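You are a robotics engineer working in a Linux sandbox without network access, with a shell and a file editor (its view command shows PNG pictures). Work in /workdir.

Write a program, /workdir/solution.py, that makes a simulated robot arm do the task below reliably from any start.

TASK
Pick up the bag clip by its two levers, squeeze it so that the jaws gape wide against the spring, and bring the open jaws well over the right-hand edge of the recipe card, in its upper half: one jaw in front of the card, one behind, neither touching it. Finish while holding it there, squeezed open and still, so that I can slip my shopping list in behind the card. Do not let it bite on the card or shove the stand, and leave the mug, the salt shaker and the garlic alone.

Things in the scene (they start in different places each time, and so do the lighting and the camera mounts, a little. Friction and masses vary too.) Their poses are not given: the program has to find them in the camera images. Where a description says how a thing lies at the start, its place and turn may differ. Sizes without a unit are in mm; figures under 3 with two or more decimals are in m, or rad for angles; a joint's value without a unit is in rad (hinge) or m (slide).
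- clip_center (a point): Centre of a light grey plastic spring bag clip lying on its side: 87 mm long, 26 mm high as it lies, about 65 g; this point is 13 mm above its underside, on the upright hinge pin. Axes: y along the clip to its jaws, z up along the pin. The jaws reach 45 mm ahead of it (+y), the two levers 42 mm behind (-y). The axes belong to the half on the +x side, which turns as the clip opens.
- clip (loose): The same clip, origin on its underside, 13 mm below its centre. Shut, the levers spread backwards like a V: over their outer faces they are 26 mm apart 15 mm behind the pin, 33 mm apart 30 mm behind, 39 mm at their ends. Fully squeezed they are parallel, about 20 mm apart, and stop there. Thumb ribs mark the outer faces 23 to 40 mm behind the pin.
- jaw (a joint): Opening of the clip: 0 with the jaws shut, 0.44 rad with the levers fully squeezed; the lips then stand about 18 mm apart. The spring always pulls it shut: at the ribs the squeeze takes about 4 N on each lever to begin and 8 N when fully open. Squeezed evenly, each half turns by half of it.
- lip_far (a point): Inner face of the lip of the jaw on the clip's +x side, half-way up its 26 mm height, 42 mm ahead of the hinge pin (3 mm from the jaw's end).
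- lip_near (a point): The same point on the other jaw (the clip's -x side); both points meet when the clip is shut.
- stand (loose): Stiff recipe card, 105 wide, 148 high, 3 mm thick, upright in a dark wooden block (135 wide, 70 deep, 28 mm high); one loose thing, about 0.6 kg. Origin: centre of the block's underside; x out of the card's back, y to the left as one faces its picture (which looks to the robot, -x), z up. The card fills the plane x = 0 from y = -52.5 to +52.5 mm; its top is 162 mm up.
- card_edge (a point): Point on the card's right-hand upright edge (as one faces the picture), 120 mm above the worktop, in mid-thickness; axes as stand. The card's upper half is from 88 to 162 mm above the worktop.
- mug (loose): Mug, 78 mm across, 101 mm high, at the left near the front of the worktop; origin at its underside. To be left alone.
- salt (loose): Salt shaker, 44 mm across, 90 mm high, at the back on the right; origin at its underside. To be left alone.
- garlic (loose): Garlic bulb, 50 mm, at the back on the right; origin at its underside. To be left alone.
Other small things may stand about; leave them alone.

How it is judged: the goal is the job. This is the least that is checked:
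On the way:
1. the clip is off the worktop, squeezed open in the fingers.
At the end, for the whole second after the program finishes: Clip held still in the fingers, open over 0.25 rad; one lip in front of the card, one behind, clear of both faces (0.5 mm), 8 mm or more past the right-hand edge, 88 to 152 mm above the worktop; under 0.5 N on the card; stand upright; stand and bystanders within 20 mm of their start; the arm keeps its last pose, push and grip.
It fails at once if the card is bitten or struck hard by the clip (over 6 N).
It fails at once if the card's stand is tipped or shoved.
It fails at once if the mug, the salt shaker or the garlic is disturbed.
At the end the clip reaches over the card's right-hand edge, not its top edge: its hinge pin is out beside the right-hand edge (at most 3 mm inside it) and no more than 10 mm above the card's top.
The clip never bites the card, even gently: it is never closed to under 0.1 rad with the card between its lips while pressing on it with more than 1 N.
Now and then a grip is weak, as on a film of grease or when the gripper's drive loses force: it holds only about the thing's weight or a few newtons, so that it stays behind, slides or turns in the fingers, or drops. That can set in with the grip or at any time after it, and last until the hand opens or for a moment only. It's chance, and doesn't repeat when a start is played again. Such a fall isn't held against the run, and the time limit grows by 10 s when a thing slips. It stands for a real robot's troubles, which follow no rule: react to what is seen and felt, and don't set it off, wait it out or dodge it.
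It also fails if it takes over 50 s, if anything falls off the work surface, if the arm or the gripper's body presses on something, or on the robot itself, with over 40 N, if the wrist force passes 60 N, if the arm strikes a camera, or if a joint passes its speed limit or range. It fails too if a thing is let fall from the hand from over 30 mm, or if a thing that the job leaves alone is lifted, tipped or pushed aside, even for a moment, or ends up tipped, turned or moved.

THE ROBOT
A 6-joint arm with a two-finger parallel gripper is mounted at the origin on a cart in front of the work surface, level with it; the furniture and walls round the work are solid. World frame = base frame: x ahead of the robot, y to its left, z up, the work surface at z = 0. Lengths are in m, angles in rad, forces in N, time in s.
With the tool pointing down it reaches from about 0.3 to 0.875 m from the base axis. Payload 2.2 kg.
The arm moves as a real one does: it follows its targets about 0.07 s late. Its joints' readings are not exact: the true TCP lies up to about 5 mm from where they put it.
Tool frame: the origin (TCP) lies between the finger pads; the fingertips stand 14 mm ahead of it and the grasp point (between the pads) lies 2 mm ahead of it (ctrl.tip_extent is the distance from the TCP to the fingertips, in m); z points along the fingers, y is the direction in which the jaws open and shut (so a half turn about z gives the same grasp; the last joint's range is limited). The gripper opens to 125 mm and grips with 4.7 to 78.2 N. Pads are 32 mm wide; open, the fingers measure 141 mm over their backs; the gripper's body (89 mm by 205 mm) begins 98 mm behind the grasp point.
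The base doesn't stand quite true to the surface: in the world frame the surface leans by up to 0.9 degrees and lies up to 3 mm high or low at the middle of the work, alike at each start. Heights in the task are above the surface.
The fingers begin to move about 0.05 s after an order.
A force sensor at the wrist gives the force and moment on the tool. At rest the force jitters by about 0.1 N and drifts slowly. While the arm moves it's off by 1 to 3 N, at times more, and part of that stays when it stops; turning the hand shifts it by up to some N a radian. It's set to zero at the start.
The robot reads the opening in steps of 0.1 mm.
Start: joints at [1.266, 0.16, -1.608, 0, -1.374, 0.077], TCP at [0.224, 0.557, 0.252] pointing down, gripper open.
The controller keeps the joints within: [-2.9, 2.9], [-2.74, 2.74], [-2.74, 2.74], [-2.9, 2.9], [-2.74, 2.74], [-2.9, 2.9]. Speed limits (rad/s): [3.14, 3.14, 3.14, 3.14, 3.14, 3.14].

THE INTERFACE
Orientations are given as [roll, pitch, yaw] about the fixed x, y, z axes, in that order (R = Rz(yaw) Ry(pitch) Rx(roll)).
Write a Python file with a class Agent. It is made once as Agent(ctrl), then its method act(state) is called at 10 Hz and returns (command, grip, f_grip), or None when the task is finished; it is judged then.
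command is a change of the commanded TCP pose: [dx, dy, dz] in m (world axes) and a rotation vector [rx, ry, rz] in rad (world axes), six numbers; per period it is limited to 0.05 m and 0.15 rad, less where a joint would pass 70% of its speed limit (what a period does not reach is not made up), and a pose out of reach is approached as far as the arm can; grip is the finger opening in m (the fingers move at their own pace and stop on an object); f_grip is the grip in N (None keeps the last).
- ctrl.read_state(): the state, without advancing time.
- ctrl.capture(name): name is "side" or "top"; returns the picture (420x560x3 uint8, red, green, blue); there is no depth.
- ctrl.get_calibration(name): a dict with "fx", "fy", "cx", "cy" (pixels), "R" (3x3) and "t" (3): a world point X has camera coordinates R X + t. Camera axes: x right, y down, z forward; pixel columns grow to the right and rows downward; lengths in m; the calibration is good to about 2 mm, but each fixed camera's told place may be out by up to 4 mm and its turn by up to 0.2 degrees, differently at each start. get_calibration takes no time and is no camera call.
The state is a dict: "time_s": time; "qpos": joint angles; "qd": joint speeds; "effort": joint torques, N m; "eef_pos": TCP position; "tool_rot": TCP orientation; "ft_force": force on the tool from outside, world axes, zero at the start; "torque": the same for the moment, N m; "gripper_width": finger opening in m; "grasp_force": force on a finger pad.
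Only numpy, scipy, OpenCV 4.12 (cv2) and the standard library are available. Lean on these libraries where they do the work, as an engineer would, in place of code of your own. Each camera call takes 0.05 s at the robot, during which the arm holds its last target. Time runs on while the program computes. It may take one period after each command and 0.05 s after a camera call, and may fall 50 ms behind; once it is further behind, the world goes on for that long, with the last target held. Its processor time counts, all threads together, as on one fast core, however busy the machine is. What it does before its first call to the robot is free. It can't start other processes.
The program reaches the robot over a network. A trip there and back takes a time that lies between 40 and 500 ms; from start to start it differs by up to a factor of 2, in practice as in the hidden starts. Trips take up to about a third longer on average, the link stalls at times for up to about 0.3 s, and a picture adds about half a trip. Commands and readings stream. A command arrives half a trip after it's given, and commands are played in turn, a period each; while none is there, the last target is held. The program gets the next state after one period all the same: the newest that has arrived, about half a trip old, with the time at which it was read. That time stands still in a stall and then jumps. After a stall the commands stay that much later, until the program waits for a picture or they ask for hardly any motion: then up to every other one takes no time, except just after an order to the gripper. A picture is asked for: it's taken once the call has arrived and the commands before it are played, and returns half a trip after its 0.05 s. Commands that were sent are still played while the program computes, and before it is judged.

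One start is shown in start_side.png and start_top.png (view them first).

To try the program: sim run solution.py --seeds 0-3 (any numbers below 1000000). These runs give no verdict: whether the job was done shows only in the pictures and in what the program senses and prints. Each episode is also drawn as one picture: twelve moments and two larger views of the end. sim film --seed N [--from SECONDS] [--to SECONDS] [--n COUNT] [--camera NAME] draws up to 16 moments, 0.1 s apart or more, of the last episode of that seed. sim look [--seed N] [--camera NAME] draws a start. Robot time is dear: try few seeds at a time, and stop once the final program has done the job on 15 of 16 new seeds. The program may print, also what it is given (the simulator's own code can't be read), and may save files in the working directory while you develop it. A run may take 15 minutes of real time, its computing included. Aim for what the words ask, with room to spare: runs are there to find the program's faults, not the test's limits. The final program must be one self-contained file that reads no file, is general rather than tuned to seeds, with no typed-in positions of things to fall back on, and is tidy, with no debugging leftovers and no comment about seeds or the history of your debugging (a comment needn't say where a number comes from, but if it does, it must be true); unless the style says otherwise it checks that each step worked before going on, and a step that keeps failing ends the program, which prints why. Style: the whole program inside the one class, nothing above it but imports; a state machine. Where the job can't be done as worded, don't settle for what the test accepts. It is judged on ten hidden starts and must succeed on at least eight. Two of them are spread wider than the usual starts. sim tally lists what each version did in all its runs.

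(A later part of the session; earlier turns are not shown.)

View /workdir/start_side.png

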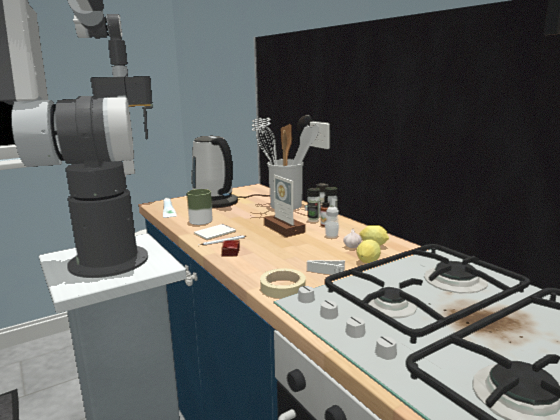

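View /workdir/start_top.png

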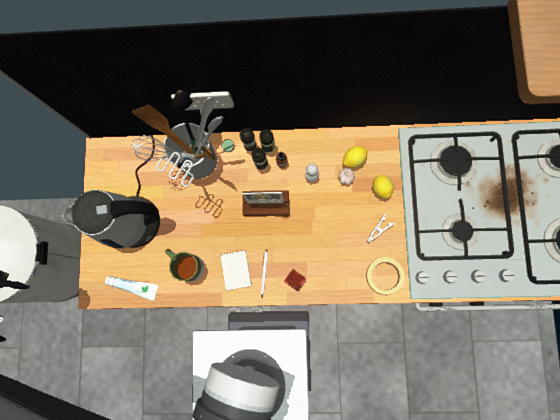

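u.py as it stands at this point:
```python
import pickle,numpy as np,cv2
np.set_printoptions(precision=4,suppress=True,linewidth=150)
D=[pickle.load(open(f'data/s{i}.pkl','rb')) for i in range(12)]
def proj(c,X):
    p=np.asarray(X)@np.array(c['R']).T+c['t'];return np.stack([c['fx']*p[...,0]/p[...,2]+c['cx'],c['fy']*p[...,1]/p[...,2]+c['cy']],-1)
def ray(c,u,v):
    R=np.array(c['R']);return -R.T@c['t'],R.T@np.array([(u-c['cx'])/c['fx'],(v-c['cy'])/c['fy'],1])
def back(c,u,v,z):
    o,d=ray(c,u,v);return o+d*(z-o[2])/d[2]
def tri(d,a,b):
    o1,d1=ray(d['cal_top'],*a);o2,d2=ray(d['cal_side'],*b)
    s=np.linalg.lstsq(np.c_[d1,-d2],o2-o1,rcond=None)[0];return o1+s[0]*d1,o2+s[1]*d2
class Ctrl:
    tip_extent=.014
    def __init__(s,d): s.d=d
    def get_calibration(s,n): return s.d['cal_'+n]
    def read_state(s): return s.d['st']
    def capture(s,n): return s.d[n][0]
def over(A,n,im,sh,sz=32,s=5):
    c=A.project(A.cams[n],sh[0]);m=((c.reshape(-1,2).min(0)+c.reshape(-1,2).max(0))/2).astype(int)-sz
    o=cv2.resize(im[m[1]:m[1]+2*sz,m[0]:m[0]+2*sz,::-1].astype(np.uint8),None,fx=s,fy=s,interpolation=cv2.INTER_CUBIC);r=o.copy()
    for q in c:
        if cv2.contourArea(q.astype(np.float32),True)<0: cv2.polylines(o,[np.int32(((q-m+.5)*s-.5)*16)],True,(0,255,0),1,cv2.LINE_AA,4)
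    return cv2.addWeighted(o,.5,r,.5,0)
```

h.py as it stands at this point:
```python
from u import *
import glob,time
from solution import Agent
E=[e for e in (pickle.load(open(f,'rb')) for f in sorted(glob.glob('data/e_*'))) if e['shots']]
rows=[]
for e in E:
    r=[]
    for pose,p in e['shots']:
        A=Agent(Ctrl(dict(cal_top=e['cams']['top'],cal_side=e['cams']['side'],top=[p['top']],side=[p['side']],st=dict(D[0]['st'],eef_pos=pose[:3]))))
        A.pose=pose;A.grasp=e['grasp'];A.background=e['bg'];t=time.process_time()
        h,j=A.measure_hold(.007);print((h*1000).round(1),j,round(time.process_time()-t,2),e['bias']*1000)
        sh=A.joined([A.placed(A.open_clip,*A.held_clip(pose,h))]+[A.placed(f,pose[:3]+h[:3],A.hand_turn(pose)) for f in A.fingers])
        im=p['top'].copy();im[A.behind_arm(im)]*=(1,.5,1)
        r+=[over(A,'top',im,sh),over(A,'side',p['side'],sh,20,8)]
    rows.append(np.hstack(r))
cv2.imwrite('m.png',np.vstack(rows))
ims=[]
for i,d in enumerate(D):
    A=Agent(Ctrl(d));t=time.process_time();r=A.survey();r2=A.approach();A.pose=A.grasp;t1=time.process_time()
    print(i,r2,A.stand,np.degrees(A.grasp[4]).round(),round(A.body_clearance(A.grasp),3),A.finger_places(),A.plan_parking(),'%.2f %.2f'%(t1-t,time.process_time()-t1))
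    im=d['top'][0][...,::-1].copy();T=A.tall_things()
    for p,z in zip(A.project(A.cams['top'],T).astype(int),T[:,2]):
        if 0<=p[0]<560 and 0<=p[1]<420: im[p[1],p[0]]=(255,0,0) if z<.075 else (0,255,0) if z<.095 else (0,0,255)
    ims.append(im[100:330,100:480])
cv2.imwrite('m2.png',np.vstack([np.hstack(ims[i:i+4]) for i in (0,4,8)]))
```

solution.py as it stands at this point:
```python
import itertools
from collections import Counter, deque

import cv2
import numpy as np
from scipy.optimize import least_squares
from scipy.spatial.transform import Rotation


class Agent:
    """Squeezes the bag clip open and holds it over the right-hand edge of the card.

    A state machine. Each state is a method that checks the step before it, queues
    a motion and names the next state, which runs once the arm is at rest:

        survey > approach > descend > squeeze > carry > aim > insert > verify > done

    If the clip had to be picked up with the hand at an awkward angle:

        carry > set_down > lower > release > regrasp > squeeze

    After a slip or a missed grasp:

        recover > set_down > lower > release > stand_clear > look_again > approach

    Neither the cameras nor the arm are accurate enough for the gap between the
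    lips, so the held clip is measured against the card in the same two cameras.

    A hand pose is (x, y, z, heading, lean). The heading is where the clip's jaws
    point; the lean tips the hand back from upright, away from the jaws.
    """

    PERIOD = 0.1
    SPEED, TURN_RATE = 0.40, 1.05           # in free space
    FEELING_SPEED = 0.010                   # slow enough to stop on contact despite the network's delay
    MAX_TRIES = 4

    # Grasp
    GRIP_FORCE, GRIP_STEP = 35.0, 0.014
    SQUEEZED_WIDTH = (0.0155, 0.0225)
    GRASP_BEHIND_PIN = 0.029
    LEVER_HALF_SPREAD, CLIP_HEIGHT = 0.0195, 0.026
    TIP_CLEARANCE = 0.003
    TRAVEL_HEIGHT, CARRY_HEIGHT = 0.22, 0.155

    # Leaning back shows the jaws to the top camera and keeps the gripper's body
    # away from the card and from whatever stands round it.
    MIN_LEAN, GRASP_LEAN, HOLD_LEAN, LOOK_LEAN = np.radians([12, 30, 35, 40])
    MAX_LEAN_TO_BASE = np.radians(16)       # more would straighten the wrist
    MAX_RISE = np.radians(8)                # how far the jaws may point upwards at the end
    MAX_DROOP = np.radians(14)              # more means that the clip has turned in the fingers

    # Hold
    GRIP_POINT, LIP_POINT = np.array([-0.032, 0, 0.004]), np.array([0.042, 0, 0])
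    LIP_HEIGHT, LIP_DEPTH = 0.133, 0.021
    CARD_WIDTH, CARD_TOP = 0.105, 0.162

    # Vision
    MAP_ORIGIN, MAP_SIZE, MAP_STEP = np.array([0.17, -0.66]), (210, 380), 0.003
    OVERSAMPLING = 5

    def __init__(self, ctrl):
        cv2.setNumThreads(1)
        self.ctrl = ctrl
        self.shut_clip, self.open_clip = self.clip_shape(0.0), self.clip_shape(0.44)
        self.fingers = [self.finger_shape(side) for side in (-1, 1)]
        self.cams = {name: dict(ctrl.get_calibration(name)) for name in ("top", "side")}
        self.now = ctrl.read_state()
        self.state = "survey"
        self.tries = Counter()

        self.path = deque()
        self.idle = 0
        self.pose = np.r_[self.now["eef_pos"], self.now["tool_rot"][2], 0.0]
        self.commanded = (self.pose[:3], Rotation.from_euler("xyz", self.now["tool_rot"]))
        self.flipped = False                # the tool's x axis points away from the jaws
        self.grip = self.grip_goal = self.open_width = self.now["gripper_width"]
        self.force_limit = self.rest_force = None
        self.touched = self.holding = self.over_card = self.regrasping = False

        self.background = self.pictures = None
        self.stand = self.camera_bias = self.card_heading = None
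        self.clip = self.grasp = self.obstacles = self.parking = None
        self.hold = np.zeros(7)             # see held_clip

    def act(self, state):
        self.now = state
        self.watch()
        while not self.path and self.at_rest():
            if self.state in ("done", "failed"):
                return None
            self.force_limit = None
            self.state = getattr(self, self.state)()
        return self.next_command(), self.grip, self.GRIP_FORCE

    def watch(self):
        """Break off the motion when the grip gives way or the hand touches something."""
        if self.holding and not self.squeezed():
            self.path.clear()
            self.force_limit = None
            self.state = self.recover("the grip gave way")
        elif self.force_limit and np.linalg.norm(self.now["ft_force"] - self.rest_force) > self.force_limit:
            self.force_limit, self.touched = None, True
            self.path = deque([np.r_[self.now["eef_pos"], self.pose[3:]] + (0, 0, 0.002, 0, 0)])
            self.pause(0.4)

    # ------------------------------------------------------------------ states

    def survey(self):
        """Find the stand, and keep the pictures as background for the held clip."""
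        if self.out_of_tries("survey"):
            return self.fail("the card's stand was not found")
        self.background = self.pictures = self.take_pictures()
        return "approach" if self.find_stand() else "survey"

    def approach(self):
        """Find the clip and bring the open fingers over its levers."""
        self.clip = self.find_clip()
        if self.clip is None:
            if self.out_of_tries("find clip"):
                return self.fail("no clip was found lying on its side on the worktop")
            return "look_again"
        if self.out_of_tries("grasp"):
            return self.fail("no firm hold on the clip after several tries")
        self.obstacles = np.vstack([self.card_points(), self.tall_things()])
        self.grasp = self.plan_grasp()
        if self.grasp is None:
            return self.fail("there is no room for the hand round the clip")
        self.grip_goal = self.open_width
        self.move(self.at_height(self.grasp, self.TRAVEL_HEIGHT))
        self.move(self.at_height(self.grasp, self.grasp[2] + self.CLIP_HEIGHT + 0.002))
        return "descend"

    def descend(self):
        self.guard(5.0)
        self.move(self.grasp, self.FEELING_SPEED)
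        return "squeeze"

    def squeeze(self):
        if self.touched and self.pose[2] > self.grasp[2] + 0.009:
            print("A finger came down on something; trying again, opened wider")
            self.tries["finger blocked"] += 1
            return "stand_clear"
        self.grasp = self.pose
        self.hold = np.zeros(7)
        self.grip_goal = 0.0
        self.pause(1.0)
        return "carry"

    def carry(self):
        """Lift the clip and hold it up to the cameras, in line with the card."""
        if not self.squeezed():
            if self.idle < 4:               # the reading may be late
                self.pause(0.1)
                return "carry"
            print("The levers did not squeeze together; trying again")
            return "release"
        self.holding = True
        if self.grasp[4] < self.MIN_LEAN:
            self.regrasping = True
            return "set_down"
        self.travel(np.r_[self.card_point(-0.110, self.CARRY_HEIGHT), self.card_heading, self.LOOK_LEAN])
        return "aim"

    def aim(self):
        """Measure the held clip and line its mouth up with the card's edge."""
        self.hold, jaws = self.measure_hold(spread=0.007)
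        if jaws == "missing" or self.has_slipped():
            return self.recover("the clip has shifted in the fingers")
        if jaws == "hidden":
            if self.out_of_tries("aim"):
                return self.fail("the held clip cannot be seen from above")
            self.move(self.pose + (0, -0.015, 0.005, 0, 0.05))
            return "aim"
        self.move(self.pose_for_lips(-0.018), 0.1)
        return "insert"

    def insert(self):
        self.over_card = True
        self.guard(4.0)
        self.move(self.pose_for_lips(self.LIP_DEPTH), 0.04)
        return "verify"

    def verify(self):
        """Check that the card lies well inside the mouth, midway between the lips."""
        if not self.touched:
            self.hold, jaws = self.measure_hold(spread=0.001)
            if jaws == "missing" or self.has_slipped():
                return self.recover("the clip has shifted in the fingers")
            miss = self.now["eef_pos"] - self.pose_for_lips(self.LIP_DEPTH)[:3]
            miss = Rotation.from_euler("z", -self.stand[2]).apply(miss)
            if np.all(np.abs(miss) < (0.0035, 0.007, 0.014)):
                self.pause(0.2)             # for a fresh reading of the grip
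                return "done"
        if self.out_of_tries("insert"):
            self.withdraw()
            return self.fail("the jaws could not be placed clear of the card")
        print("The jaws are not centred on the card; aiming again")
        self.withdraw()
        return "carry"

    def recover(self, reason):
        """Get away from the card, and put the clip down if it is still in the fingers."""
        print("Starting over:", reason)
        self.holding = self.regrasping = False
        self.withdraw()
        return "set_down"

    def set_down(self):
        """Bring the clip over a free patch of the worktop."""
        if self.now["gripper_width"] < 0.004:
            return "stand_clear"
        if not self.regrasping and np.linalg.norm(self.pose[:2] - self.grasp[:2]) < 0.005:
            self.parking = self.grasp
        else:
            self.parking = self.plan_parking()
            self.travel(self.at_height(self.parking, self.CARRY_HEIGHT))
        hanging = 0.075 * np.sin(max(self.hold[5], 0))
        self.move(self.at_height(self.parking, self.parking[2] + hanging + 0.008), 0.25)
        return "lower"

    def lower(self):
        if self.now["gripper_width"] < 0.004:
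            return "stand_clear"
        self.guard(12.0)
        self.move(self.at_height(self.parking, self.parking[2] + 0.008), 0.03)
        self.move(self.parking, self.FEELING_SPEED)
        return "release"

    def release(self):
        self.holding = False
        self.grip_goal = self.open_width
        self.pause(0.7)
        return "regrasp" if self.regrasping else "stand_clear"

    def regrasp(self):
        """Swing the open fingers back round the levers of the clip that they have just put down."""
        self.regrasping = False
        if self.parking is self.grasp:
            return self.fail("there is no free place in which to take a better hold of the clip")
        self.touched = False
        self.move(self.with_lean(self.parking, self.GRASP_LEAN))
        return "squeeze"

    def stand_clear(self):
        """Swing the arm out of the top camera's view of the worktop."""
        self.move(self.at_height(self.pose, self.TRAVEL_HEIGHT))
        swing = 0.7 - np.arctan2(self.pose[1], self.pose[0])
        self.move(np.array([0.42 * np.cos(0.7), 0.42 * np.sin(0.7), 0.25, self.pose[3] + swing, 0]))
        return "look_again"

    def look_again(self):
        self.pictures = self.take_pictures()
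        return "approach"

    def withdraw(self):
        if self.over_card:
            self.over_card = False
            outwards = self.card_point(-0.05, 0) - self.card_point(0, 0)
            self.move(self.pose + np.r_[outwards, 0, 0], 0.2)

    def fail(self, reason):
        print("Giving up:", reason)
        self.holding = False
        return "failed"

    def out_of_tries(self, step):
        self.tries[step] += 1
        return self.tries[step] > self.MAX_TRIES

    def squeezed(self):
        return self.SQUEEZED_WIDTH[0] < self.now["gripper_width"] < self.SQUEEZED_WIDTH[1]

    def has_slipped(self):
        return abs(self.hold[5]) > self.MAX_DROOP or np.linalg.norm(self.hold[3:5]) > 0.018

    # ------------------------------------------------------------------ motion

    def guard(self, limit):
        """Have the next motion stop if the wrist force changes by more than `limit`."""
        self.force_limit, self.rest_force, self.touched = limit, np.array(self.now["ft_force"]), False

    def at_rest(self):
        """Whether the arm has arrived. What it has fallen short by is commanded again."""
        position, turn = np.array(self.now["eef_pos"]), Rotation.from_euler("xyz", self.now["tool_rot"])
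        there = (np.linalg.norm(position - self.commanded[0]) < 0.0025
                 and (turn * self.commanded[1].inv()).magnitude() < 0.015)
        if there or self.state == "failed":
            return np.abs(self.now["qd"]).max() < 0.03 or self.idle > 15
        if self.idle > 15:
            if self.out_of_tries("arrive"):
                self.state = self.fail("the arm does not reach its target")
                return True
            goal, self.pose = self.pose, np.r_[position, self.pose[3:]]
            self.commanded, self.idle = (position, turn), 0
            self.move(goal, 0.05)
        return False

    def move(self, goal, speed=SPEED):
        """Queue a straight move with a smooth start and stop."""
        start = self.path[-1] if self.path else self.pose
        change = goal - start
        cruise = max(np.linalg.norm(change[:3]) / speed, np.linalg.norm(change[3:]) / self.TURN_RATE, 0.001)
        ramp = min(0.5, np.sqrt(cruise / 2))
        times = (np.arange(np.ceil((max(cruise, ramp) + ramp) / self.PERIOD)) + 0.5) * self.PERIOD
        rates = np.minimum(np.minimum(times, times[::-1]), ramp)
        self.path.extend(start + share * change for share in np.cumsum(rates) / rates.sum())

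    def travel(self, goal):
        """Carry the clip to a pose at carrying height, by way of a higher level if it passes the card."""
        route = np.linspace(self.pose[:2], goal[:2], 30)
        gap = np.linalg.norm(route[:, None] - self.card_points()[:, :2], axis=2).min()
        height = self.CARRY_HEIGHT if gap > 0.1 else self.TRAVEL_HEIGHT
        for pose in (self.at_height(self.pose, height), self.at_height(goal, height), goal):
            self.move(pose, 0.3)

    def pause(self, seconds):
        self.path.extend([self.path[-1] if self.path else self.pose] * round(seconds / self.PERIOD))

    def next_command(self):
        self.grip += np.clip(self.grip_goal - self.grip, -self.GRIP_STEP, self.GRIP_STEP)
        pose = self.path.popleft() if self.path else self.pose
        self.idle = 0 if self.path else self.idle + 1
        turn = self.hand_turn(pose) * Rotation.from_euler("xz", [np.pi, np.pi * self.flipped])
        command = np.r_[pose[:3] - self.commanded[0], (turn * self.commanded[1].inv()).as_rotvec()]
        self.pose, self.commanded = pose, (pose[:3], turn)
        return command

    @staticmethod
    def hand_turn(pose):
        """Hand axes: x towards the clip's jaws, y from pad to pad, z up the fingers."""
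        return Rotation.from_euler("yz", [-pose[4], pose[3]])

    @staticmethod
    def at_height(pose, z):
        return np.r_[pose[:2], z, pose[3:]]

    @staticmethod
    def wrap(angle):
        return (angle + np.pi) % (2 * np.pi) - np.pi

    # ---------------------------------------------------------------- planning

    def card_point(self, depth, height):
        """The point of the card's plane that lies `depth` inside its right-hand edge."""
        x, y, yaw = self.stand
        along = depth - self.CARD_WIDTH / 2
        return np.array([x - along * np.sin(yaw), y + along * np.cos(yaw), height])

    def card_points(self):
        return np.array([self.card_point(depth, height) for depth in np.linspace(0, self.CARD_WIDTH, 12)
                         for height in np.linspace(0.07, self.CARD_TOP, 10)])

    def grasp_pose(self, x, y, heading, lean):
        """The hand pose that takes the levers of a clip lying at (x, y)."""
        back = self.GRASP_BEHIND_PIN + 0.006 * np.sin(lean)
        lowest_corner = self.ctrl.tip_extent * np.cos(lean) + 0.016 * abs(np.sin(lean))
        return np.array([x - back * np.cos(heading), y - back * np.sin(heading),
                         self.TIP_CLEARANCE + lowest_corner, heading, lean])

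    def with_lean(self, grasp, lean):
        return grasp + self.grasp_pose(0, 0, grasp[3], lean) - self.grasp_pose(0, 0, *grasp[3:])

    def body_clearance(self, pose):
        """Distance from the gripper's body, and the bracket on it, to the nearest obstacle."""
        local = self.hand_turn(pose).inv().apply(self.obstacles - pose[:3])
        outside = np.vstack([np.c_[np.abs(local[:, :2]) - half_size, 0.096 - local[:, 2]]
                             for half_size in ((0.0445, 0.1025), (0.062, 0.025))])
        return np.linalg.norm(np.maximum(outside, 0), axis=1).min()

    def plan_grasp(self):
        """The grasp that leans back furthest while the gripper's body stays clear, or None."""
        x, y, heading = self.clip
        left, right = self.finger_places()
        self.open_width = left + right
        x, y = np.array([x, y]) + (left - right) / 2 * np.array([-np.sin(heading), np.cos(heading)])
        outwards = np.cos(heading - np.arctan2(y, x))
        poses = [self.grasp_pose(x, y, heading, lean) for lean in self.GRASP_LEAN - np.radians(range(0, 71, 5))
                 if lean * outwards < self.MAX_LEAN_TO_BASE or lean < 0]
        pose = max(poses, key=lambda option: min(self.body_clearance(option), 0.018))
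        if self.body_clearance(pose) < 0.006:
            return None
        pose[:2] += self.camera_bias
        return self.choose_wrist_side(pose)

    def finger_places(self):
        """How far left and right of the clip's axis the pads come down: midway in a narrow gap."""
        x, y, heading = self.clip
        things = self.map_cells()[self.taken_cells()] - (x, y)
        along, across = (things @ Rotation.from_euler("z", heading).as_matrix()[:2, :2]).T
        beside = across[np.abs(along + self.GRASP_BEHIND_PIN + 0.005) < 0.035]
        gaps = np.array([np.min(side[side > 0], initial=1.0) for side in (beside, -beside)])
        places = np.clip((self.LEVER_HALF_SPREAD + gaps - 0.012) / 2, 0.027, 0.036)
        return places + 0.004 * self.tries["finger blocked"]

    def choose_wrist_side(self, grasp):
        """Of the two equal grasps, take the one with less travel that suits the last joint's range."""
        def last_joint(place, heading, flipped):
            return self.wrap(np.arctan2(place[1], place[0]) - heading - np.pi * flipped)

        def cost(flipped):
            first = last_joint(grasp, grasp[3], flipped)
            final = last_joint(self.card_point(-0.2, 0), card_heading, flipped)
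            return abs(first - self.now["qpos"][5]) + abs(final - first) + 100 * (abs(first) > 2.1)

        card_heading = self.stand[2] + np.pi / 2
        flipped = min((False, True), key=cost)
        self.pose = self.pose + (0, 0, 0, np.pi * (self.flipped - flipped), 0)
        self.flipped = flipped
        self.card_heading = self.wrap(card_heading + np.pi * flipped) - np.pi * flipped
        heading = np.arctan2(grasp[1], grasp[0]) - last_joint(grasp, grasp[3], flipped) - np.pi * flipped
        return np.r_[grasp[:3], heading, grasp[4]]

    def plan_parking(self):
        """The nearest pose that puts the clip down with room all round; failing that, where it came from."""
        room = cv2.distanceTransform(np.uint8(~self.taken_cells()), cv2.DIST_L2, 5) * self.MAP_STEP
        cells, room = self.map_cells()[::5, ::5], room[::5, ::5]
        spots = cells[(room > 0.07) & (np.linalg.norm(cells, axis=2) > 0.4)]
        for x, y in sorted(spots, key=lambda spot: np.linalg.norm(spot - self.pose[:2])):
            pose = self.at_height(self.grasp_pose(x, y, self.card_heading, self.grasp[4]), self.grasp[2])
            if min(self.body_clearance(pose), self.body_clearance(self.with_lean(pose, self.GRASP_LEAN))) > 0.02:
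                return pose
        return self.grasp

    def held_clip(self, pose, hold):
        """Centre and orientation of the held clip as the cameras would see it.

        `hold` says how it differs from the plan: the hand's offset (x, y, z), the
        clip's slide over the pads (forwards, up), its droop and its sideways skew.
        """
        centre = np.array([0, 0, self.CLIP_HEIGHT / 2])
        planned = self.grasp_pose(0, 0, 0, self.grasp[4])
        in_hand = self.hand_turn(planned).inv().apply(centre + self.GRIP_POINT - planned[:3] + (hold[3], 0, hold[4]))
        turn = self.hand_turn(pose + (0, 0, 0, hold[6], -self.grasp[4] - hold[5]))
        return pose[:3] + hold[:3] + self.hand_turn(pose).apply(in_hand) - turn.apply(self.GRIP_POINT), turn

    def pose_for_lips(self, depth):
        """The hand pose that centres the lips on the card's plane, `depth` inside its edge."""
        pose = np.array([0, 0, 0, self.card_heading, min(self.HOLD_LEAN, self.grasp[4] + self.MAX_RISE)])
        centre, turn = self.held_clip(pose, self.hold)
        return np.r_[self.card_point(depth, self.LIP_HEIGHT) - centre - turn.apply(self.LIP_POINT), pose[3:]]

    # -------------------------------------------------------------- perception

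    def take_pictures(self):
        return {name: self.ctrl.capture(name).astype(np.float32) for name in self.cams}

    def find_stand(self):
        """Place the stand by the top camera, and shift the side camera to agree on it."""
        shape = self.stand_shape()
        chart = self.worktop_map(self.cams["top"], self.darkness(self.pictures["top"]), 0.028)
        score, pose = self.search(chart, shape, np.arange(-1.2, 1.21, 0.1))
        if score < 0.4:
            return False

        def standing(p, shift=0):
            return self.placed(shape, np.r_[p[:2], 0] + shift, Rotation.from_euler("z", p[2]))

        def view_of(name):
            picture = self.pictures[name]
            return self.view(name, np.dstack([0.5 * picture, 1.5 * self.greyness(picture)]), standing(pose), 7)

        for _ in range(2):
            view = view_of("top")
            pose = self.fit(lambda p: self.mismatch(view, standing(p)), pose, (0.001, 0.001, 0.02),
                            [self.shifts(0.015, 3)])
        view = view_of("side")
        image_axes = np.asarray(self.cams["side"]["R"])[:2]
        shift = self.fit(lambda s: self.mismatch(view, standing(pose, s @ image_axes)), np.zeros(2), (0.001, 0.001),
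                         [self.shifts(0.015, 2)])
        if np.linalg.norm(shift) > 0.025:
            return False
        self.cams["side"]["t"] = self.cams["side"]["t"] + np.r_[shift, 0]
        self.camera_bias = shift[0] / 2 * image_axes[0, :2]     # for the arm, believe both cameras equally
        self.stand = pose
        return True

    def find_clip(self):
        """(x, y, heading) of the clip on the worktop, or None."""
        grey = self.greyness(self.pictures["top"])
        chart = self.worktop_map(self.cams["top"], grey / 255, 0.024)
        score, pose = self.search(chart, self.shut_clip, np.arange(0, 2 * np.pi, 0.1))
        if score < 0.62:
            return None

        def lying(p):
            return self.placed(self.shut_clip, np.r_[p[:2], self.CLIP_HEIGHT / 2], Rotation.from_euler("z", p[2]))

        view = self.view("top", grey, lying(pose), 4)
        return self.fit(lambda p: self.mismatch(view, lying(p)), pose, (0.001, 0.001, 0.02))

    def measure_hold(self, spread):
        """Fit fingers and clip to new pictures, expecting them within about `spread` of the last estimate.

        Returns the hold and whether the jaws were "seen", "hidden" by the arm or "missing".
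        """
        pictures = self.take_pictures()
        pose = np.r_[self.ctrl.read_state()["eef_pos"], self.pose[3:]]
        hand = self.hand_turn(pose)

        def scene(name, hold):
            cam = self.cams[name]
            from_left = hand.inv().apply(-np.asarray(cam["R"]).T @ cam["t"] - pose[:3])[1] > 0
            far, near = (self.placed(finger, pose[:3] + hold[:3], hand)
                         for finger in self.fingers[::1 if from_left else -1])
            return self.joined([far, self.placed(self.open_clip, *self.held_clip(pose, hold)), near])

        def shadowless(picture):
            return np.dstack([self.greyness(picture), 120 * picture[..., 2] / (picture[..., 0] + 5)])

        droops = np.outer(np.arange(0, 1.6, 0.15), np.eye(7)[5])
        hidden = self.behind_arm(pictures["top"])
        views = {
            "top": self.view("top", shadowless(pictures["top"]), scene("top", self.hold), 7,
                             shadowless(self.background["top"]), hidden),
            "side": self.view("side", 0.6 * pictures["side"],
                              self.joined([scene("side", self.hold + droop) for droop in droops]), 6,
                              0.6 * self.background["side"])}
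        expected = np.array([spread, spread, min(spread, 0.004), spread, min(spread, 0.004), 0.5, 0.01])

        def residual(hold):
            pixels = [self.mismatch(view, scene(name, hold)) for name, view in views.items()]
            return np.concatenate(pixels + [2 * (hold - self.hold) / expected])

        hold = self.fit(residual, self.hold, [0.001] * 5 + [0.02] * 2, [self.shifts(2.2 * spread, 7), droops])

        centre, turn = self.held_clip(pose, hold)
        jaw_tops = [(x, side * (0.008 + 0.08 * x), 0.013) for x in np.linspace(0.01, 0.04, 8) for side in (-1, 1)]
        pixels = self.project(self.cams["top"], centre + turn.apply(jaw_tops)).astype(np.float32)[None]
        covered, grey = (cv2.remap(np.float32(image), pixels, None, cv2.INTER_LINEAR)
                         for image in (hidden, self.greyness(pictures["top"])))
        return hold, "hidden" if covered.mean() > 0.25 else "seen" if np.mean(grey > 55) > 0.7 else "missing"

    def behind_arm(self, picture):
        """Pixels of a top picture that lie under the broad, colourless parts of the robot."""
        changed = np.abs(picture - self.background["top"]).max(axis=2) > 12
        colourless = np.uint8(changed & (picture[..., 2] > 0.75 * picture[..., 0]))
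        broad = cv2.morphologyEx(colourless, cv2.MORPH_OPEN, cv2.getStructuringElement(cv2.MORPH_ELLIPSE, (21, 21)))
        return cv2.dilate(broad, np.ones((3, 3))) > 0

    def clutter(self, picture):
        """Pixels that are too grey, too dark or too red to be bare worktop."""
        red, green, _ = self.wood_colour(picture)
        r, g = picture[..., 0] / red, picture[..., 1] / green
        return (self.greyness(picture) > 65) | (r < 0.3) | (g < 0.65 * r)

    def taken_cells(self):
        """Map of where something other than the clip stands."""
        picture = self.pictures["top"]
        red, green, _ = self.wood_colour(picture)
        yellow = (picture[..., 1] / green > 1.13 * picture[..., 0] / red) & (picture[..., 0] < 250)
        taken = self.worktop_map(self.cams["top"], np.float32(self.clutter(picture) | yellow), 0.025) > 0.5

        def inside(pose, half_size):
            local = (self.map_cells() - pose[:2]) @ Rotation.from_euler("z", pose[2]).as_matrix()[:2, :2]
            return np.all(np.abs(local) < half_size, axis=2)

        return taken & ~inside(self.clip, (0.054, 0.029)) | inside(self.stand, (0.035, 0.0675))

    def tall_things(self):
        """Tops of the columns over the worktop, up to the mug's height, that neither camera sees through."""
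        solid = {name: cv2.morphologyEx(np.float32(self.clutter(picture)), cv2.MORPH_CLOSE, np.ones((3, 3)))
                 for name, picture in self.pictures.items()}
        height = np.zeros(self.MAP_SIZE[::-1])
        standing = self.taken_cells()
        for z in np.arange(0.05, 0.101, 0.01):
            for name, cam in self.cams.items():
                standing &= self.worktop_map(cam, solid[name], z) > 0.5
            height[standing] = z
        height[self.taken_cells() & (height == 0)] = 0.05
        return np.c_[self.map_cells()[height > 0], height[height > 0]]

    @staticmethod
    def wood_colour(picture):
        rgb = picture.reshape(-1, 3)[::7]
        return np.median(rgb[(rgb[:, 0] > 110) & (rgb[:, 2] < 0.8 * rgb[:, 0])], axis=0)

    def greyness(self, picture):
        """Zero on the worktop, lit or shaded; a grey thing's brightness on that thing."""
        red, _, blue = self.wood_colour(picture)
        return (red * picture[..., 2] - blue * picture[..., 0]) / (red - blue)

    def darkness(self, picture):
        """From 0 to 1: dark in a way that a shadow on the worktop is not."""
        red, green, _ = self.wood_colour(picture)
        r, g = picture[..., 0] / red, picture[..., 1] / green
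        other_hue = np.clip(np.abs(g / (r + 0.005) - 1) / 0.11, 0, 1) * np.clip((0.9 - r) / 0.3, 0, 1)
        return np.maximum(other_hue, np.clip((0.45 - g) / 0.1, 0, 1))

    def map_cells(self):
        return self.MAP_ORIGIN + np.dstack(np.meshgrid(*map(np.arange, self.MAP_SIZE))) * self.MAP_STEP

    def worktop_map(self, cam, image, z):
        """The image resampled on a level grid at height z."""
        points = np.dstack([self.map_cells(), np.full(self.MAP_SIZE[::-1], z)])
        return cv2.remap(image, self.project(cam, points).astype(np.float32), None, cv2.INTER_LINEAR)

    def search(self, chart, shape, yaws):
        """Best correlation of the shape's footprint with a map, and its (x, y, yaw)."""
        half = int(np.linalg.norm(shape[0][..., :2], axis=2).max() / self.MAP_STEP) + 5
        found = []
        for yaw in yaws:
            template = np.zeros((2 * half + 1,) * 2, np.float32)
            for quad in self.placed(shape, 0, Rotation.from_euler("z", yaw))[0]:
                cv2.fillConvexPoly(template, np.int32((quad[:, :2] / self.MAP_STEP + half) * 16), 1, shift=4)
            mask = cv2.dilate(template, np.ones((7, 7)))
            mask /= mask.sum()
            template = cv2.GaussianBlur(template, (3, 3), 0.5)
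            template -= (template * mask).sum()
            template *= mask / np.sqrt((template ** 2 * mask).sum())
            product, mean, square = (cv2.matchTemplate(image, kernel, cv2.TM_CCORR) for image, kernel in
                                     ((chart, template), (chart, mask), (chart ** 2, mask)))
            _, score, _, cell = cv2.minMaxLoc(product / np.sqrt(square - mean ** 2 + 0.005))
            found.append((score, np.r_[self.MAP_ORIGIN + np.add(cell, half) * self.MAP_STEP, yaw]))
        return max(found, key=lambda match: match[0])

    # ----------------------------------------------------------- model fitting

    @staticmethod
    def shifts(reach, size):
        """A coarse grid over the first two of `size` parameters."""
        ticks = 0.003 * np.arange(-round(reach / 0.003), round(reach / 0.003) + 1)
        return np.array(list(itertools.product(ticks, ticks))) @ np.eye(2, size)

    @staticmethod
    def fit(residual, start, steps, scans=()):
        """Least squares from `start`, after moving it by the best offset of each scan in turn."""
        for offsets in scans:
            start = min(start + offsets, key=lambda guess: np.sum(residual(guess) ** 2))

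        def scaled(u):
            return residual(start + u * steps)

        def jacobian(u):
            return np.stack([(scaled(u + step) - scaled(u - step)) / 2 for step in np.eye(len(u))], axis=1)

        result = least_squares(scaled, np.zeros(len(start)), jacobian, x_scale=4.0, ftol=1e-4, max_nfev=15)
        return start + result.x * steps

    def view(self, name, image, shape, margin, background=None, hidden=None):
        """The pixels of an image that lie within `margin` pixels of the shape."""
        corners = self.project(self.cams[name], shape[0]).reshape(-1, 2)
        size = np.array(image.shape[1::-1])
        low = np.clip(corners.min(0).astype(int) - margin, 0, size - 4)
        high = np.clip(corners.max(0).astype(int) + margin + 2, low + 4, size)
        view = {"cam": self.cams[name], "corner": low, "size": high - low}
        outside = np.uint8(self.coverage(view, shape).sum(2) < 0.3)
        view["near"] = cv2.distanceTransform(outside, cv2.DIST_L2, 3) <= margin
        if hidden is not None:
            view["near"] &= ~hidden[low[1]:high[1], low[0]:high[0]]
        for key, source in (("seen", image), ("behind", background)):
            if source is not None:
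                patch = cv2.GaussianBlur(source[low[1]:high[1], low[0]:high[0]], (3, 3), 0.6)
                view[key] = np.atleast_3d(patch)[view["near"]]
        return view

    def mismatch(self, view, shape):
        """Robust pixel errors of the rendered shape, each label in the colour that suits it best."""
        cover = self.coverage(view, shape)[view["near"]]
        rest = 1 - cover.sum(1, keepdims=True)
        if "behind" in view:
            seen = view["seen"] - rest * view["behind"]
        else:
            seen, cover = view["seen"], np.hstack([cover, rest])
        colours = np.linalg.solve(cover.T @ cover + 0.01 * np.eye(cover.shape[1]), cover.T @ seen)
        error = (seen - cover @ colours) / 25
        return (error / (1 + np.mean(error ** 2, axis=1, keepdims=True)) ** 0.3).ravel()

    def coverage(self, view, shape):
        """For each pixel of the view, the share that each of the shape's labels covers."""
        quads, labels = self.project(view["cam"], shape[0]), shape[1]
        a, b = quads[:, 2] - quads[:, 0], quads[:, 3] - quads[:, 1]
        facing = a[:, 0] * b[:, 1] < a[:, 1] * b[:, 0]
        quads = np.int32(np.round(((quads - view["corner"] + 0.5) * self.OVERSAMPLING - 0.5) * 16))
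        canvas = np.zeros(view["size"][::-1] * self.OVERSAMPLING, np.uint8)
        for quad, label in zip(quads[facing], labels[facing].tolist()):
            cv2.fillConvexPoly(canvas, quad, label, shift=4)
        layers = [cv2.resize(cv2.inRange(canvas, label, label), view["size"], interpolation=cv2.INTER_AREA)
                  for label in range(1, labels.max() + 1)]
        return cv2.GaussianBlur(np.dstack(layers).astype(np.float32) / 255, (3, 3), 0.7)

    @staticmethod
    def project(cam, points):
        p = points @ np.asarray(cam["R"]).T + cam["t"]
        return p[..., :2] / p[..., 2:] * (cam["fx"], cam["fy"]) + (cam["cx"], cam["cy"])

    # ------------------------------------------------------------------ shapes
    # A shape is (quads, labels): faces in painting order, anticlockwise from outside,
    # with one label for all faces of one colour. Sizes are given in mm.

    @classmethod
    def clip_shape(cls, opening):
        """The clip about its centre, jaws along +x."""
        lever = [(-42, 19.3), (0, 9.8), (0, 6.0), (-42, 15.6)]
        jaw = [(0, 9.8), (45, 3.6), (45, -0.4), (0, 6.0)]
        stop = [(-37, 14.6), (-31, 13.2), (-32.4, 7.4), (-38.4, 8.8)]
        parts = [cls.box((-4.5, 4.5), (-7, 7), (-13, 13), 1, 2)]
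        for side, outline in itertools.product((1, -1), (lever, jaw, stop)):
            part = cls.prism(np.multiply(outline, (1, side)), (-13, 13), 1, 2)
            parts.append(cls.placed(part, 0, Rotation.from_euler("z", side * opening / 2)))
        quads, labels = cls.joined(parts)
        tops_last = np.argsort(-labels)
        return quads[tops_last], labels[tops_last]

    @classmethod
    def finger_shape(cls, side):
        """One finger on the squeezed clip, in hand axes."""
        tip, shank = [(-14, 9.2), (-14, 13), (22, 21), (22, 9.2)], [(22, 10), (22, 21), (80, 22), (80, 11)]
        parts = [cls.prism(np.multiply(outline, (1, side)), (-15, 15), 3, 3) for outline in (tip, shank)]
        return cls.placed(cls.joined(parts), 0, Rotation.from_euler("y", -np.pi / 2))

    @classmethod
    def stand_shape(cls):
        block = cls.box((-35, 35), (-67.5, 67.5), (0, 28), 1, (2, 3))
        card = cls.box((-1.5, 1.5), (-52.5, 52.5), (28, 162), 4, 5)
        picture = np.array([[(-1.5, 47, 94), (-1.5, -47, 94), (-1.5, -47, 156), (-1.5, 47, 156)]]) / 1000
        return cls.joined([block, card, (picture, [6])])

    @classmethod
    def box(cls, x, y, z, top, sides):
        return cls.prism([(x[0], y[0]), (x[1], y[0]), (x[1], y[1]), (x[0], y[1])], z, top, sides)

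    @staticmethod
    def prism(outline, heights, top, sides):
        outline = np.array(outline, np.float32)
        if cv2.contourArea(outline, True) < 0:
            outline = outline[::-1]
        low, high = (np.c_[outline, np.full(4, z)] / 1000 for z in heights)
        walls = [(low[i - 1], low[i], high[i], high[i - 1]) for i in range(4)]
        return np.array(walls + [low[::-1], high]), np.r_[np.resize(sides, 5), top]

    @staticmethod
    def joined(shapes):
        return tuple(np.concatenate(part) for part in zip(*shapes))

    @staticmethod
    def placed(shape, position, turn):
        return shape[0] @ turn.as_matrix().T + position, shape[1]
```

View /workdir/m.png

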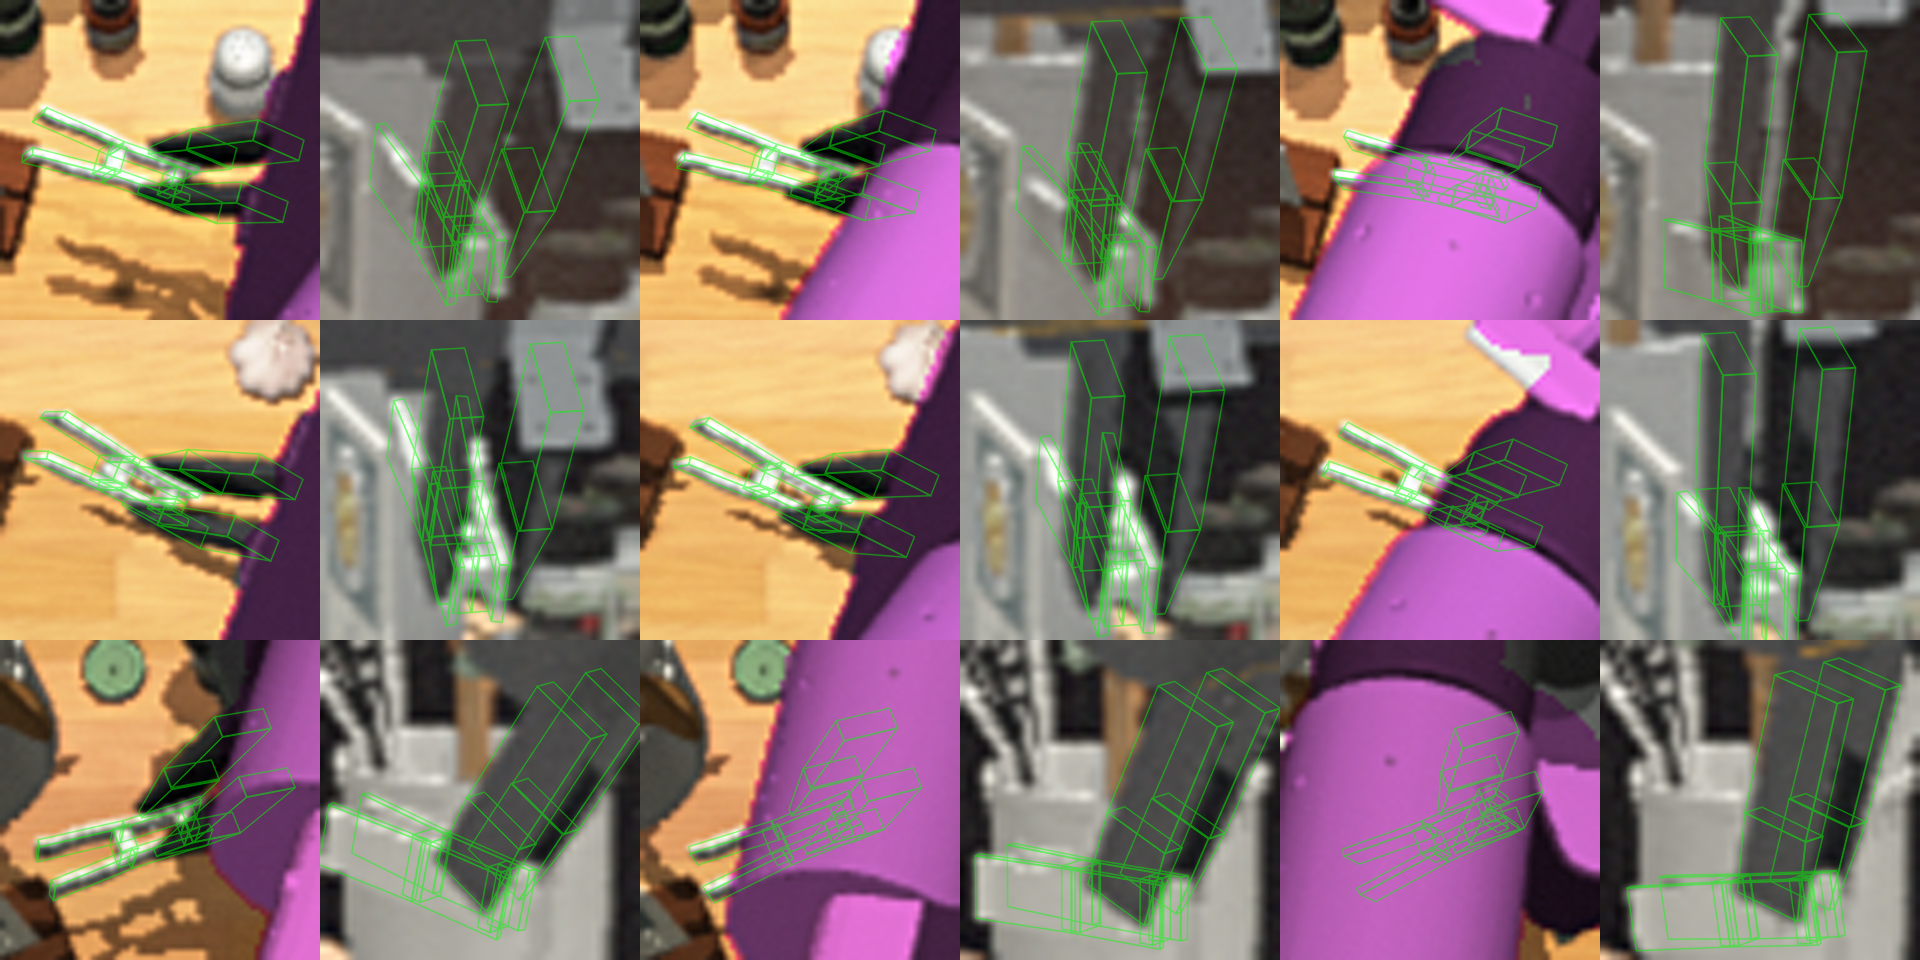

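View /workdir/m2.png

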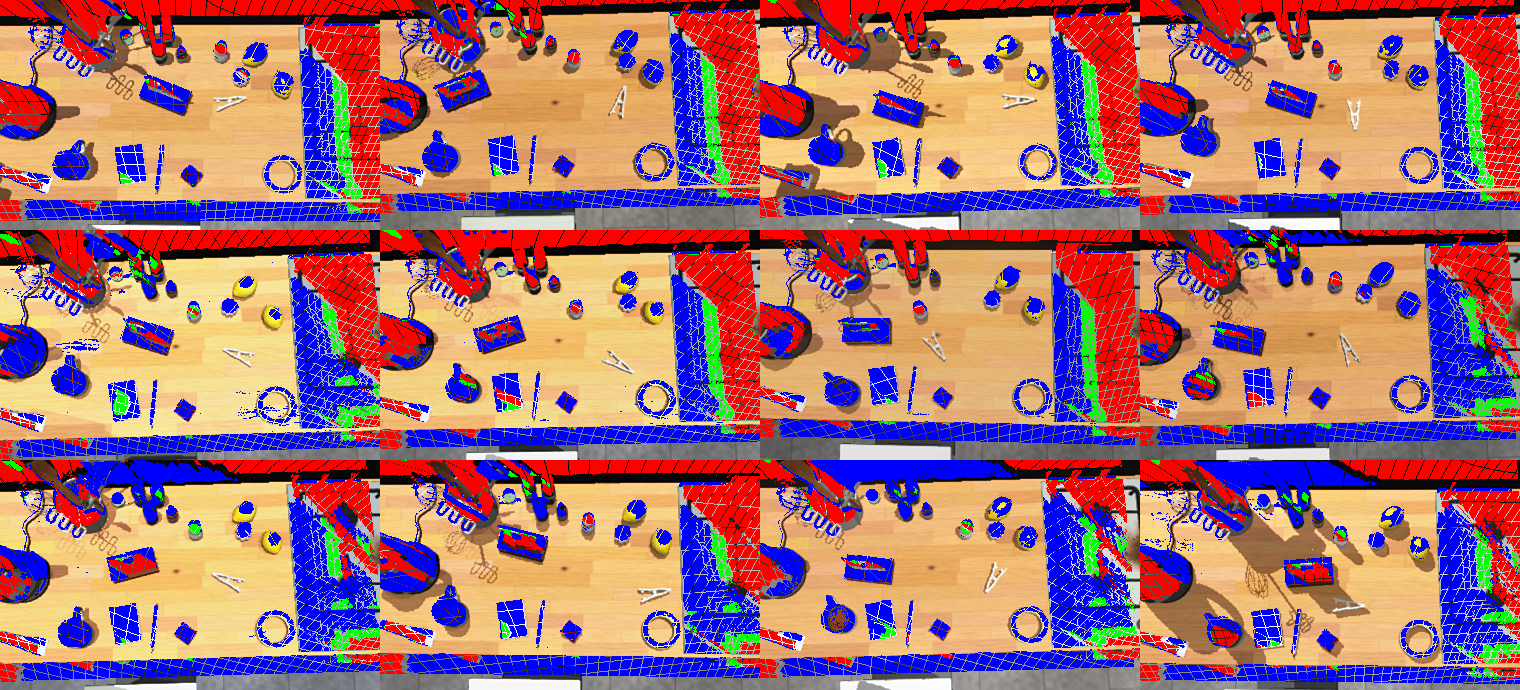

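```bash
cd /workdir; python3 - <<'E'
s=open('solution.py').read()
s=s.replace('''        hidden = self.behind_arm(pictures["top"])
''','''        hidden = self.behind_arm(pictures["top"])
        shade = np.clip(pictures["side"].sum(2) / (self.background["side"].sum(2) + 1), 0.7, 1)
''').replace('''0.6 * self.background["side"])}''','''0.6 * self.background["side"] * shade[..., None])}''')
s=s.replace('''min(spread, 0.004), 0.5, 0.01])''','''min(spread, 0.004), 0.03, 0.01])''')
s=s.replace('''            return np.concatenate(pixels + [2 * (hold - self.hold) / expected])
''','''            surprise = 2 * (hold - self.hold) / expected
            surprise[3:6] = 5 * np.tanh(surprise[3:6] / 5)      # a slip, if there is one, can be of any size
            return np.concatenate(pixels + [surprise])
''')
s=s.replace('''        solid = {name: cv2.morphologyEx(np.float32(self.clutter(picture)), cv2.MORPH_CLOSE, np.ones((3, 3)))
                 for name, picture in self.pictures.items()}
        height = np.zeros(self.MAP_SIZE[::-1])
        standing = self.taken_cells()
''','''        solid = {name: self.clutter(picture) for name, picture in self.pictures.items()}
        solid["side"] |= self.pictures["side"][..., 0] < 0.8 * self.wood_colour(self.pictures["side"])[0]
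        solid = {name: cv2.dilate(np.float32(mask), np.ones((3, 3))) for name, mask in solid.items()}
        standing = self.taken_cells()
        height = 0.05 * standing
''').replace('''        height[self.taken_cells() & (height == 0)] = 0.05
''','')
open('solution.py','w').write(s)
s=open('h.py').read()
s=s.replace("        sh=A.joined","""        for dr in (.3,.6,1.2):
            A.grasp=e['grasp']-(0,0,0,0,dr);h2,j2=A.measure_hold(.007);print('      droop',dr,(h2*1000).round(1),j2)
        A.grasp=e['grasp']
        sh=A.joined""")
open('h.py','w').write(s)
E
python3 h.py
cat > j.py <<'E'
from u import *
from solution import Agent
from scipy.spatial.transform import Rotation as R
def Rz(a):c,s=np.cos(a),np.sin(a);return np.array([[c,-s,0],[s,c,0],[0,0,1]])
def Ry(a):c,s=np.cos(a),np.sin(a);return np.array([[c,0,s],[0,1,0],[-s,0,c]])
L=[(0,.0159,.3396),(0,0,.4041),(0,0,.5444),(0,-.0618,0),(0,0,0),(0,0,.3794)]
def fk(q):
    M=np.eye(3);p=np.zeros(3);ax=[];o=[]
    for i,k in enumerate('zyyzyz'):
        o.append(p);ax.append(M[:,2] if k=='z' else -M[:,1]);M=M@(Rz(q[i]) if k=='z' else Ry(-q[i]));p=p+M@L[i]
    ax=np.array(ax);return p,M@Rz(np.pi),np.vstack([np.cross(ax,p-np.array(o)).T,ax.T])
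rng=np.random.default_rng(0);out=[]
for n in range(250):
    A=Agent(Ctrl(D[0]));A.now=dict(A.now);A.stand=rng.uniform((.43,-.1,-.55),(.57,.2,.55));A.camera_bias=np.zeros(2)
    A.obstacles=A.card_points();A.finger_places=lambda:(.036,.036);q=A.now['qpos'].copy();Q=[q]
    def run():
        global q
        while A.path:
            c=A.next_command();assert np.linalg.norm(c[3:])<.15 and np.linalg.norm(c[:3])<.05
            for _ in range(3):
                p,M,J=fk(q);q=q+np.linalg.solve(J,np.r_[A.commanded[0]-p,(A.commanded[1]*R.from_matrix(M).inv()).as_rotvec()])
            Q.append(q)
        A.now['qpos']=q
    for rep in range(2):
        Q=[q];A.clip=rng.uniform((.33,-.42,0),(.55,-.08,6.28));A.grasp=A.plan_grasp()
        if A.grasp is None: break
        A.move(A.at_height(A.grasp,.22));A.move(A.grasp);run()
        A.travel(np.r_[A.card_point(-.11,.155),A.card_heading,A.LOOK_LEAN]);A.move(A.pose_for_lips(.02));run();A.stand_clear();run()
        Q=np.array(Q);d=np.abs(np.diff(Q,axis=0));out.append([d.max()*10,d.max(0).argmax(),d.max(1).argmax(),np.abs(Q[:,5]).max(),np.abs(Q[:,2]).max(),np.abs(Q[:,4]).min(),rep,*A.grasp])
out=np.array(out)
for k,sg in((0,-1),(3,-1),(4,-1),(5,1)):print(out[np.argsort(sg*out[:,k])[:4]].round(2))
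print((out[:,0]>2.1).mean())
E
python3 j.py
```

```text
[  7.1  -2.5   4.8   5.7  -6.8 -64.2 -27.7] seen 0.64 [-3.3134  2.0884 -0.    ]
      droop 0.3 [ 7.7 -2.3  3.2  2.2 -1.2  1.5 -3.9] missing
      droop 0.6 [  7.7  -2.3   4.1   1.5  -2.2 287.1  -5. ] missing
      droop 1.2 [   7.5   -1.9    3.2   -2.4   -2.8 1025.5   -3.3] seen
[  7.3  -1.8   4.    3.5  -4.2 -44.8 -27.2] seen 0.59 [-3.3134  2.0884 -0.    ]
      droop 0.3 [ 8.  -1.5  4.2  0.6 -2.9 -8.4 -6.9] missing
      droop 0.6 [  7.3  -2.9   4.4   0.7  -4.1 167.1   4.5] missing
      droop 1.2 [  6.6  -2.8   5.1  -2.3  -3.2 914.7   4.1] seen
[ 10.3   1.4   2.1   1.   -3.  -14.1  -3.1] hidden 0.61 [-3.3134  2.0884 -0.    ]
      droop 0.3 [ 10.4   1.7   2.9  -1.7  -4.6 -12.6  -2.9] hidden
      droop 0.6 [  8.6  -0.9   2.6   0.2  -2.4 193.9   3.6] hidden
      droop 1.2 [   9.4   -0.2    4.2   -1.9    1.2 1149.2   -2.4] hidden
[  6.4   0.2   4.4  -0.1  -4.9 -31.4 -16.9] seen 0.69 [-1.0243  0.6914  0.    ]
      droop 0.3 [  6.6   0.5   4.4  -2.   -5.8 227.3 -16.4] seen
      droop 0.6 [  6.4  -0.1   6.   -3.9   1.2 541.  -20.7] seen
      droop 1.2 [   6.7    0.3    4.7   -2.     4.3 1108.8  -12.7] seen
[  5.1  -2.1   1.7   2.4  -3.5  -9.2 -28.8] seen 0.55 [-1.0243  0.6914  0.    ]
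      droop 0.3 [  5.1  -2.3   3.3   1.3  -4.6 226.6 -21.8] seen
      droop 0.6 [  5.3  -1.9   3.3   2.1  -1.1 517.3 -16.6] seen
      droop 1.2 [   4.7   -3.     4.5    0.3    2.1 1136.4  -13.7] seen
[  4.7  -2.8   4.3   2.2  -5.1 -23.9 -12.6] seen 0.69 [-1.0243  0.6914  0.    ]
      droop 0.3 [  4.   -3.1   4.3   3.5  -3.7 231.3  -6.4] seen
      droop 0.6 [  4.6  -2.9   4.4   1.2  -1.7 537.2  -8.8] seen
      droop 1.2 [   3.9   -3.5    5.     2.     3.3 1126.3   -5. ] seen
[ -0.8   1.2   6.2   0.4  -6.3 -25.3 -17.2] seen 0.65 [ 2.9613 -1.9577 -0.    ]
      droop 0.3 [ -0.9   1.1   6.4  -1.8 -10.6 252.8 -16. ] seen
      droop 0.6 [ -0.9   1.4   5.9  -3.2  -7.4 550.9 -15.4] seen
      droop 1.2 [  -0.7    1.2    6.3   -6.1    2.3 1142.1   -9.8] seen
[ 0.8  2.9  5.4 -0.2 -4.8  2.3  4.1] hidden 0.76 [ 2.9613 -1.9577 -0.    ]
      droop 0.3 [  0.6   2.6   5.4  -0.4  -4.7 344.2   0.1] hidden
      droop 0.6 [  0.9   2.7   6.1  -3.8  -7.9 579.3   1.7] hidden
      droop 1.2 [   5.1    9.     4.1   -5.3    2.5 1173.1    2.1] missing
[ 2.7  5.8  5.4 -0.5 -7.  -7.   0.4] hidden 0.54 [ 2.9613 -1.9577 -0.    ]
      droop 0.3 [  2.8   6.    5.2  -2.5  -9.6 286.8   0.5] hidden
      droop 0.6 [  2.1   5.3   5.5  -4.   -7.3 588.    0.6] hidden
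      droop 1.2 [   4.8    8.8    4.8   -5.1    2.8 1187.7   -0.1] hidden
0 descend [ 0.5178 -0.0613 -0.3893] 0.0 0.02 [0.036 0.036] [ 0.444  -0.2218  0.017   1.1815  0.    ] 0.93 0.08
1 descend [0.5027 0.1504 0.3603] 15.0 0.052 [0.036 0.036] [ 0.4508 -0.3136  0.0207  1.9311  0.2618] 2.16 0.05
2 descend [ 0.4621  0.0044 -0.3264] -5.0 0.021 [0.036 0.036] [ 0.4459 -0.297   0.0183  1.2444 -0.0873] 0.83 0.09
3 descend [ 0.4861 -0.0312 -0.3178] 5.0 0.02 [0.036 0.036] [ 0.4608 -0.238   0.0183 -5.0302  0.0873] 0.72 0.04
4 descend [ 0.4935 -0.0341 -0.3398] 30.0 0.021 [0.036 0.036] [ 0.4143 -0.3152  0.0231 -5.0522  0.5236] 0.75 0.08
5 descend [0.4842 0.0563 0.2946] 30.0 0.031 [0.036 0.036] [ 0.4343 -0.2706  0.0231 -4.4178  0.5236] 1.39 0.07
6 descend [0.4752 0.0875 0.0222] 0.0 0.013 [0.036 0.036] [ 0.4556 -0.149   0.017  -4.6902  0.    ] 1.29 0.06
7 descend [ 0.4587  0.0888 -0.2181] 20.0 0.018 [0.036 0.036] [ 0.4033 -0.2403  0.0216  1.3527  0.3491] 1.61 0.07
8 descend [0.4867 0.0109 0.2294] 20.0 0.025 [0.036 0.036] [ 0.4471 -0.3002  0.0216 -4.483   0.3491] 1.11 0.07
9 descend [ 0.5435  0.0099 -0.2543] 15.0 0.061 [0.036  0.0315] [ 0.4173 -0.3146  0.0207  1.3165  0.2618] 0.79 0.11
10 descend [ 0.4653  0.0678 -0.1416] 5.0 0.019 [0.036 0.036] [ 0.4808 -0.2842  0.0183 -4.8539  0.0873] 0.91 0.15
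11 descend [ 0.4706 -0.083   0.0748] -20.0 0.025 [0.0321 0.036 ] [ 0.427  -0.2819  0.0216  1.6456 -0.3491] 1.34 0.15
[[ 3.16  1.    0.    1.86  2.07  1.26  0.    0.51 -0.14  0.02 -4.61  0.52]
 [ 3.16  1.    0.    1.52  2.17  1.12  0.    0.36 -0.13  0.02 -5.03  0.52]
 [ 3.16  1.    0.    1.44  2.05  1.2   0.    0.52 -0.21  0.02 -4.98  0.52]
 [ 3.16  1.    0.    1.9   2.12  1.1   0.    0.47 -0.24  0.02 -5.25  0.52]]
[[ 3.12  1.    0.    2.59  2.48  0.61  0.    0.37 -0.31  0.02 -1.69  0.44]
 [ 2.71  5.   57.    2.58  2.37  0.5   1.    0.46 -0.38  0.02 -1.81  0.52]
 [ 2.38  5.   11.    2.57  2.46  0.8   1.    0.35 -0.17  0.02  0.47  0.35]
 [ 3.1   1.    0.    2.57  2.45  0.61  0.    0.33 -0.33  0.02 -0.58  0.26]]
[[ 3.12  1.    0.    2.22  2.87  0.92  0.    0.36 -0.23  0.02 -1.77  0.52]
 [ 2.84  5.   59.    2.49  2.83  0.87  1.    0.45 -0.1   0.02 -2.03  0.52]
 [ 2.73  5.   49.    2.12  2.82  0.92  1.    0.32 -0.06  0.02 -1.15  0.44]
 [ 3.13  1.    0.    2.24  2.81  0.86  0.    0.38 -0.13  0.02 -1.53  0.52]]
[[ 3.09  1.    0.    2.17  2.81  0.17  0.    0.45 -0.1   0.02 -3.4  -0.61]
 [ 3.09  1.    0.    2.19  2.63  0.35  0.    0.51 -0.18  0.02 -3.85 -0.7 ]
 [ 3.1   1.    0.    2.17  2.58  0.42  0.    0.43 -0.14  0.02 -3.33 -0.44]
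 [ 3.12  1.    0.    2.16  2.36  0.45  0.    0.53 -0.39  0.02 -2.1   0.52]]
0.5858585858585859
```

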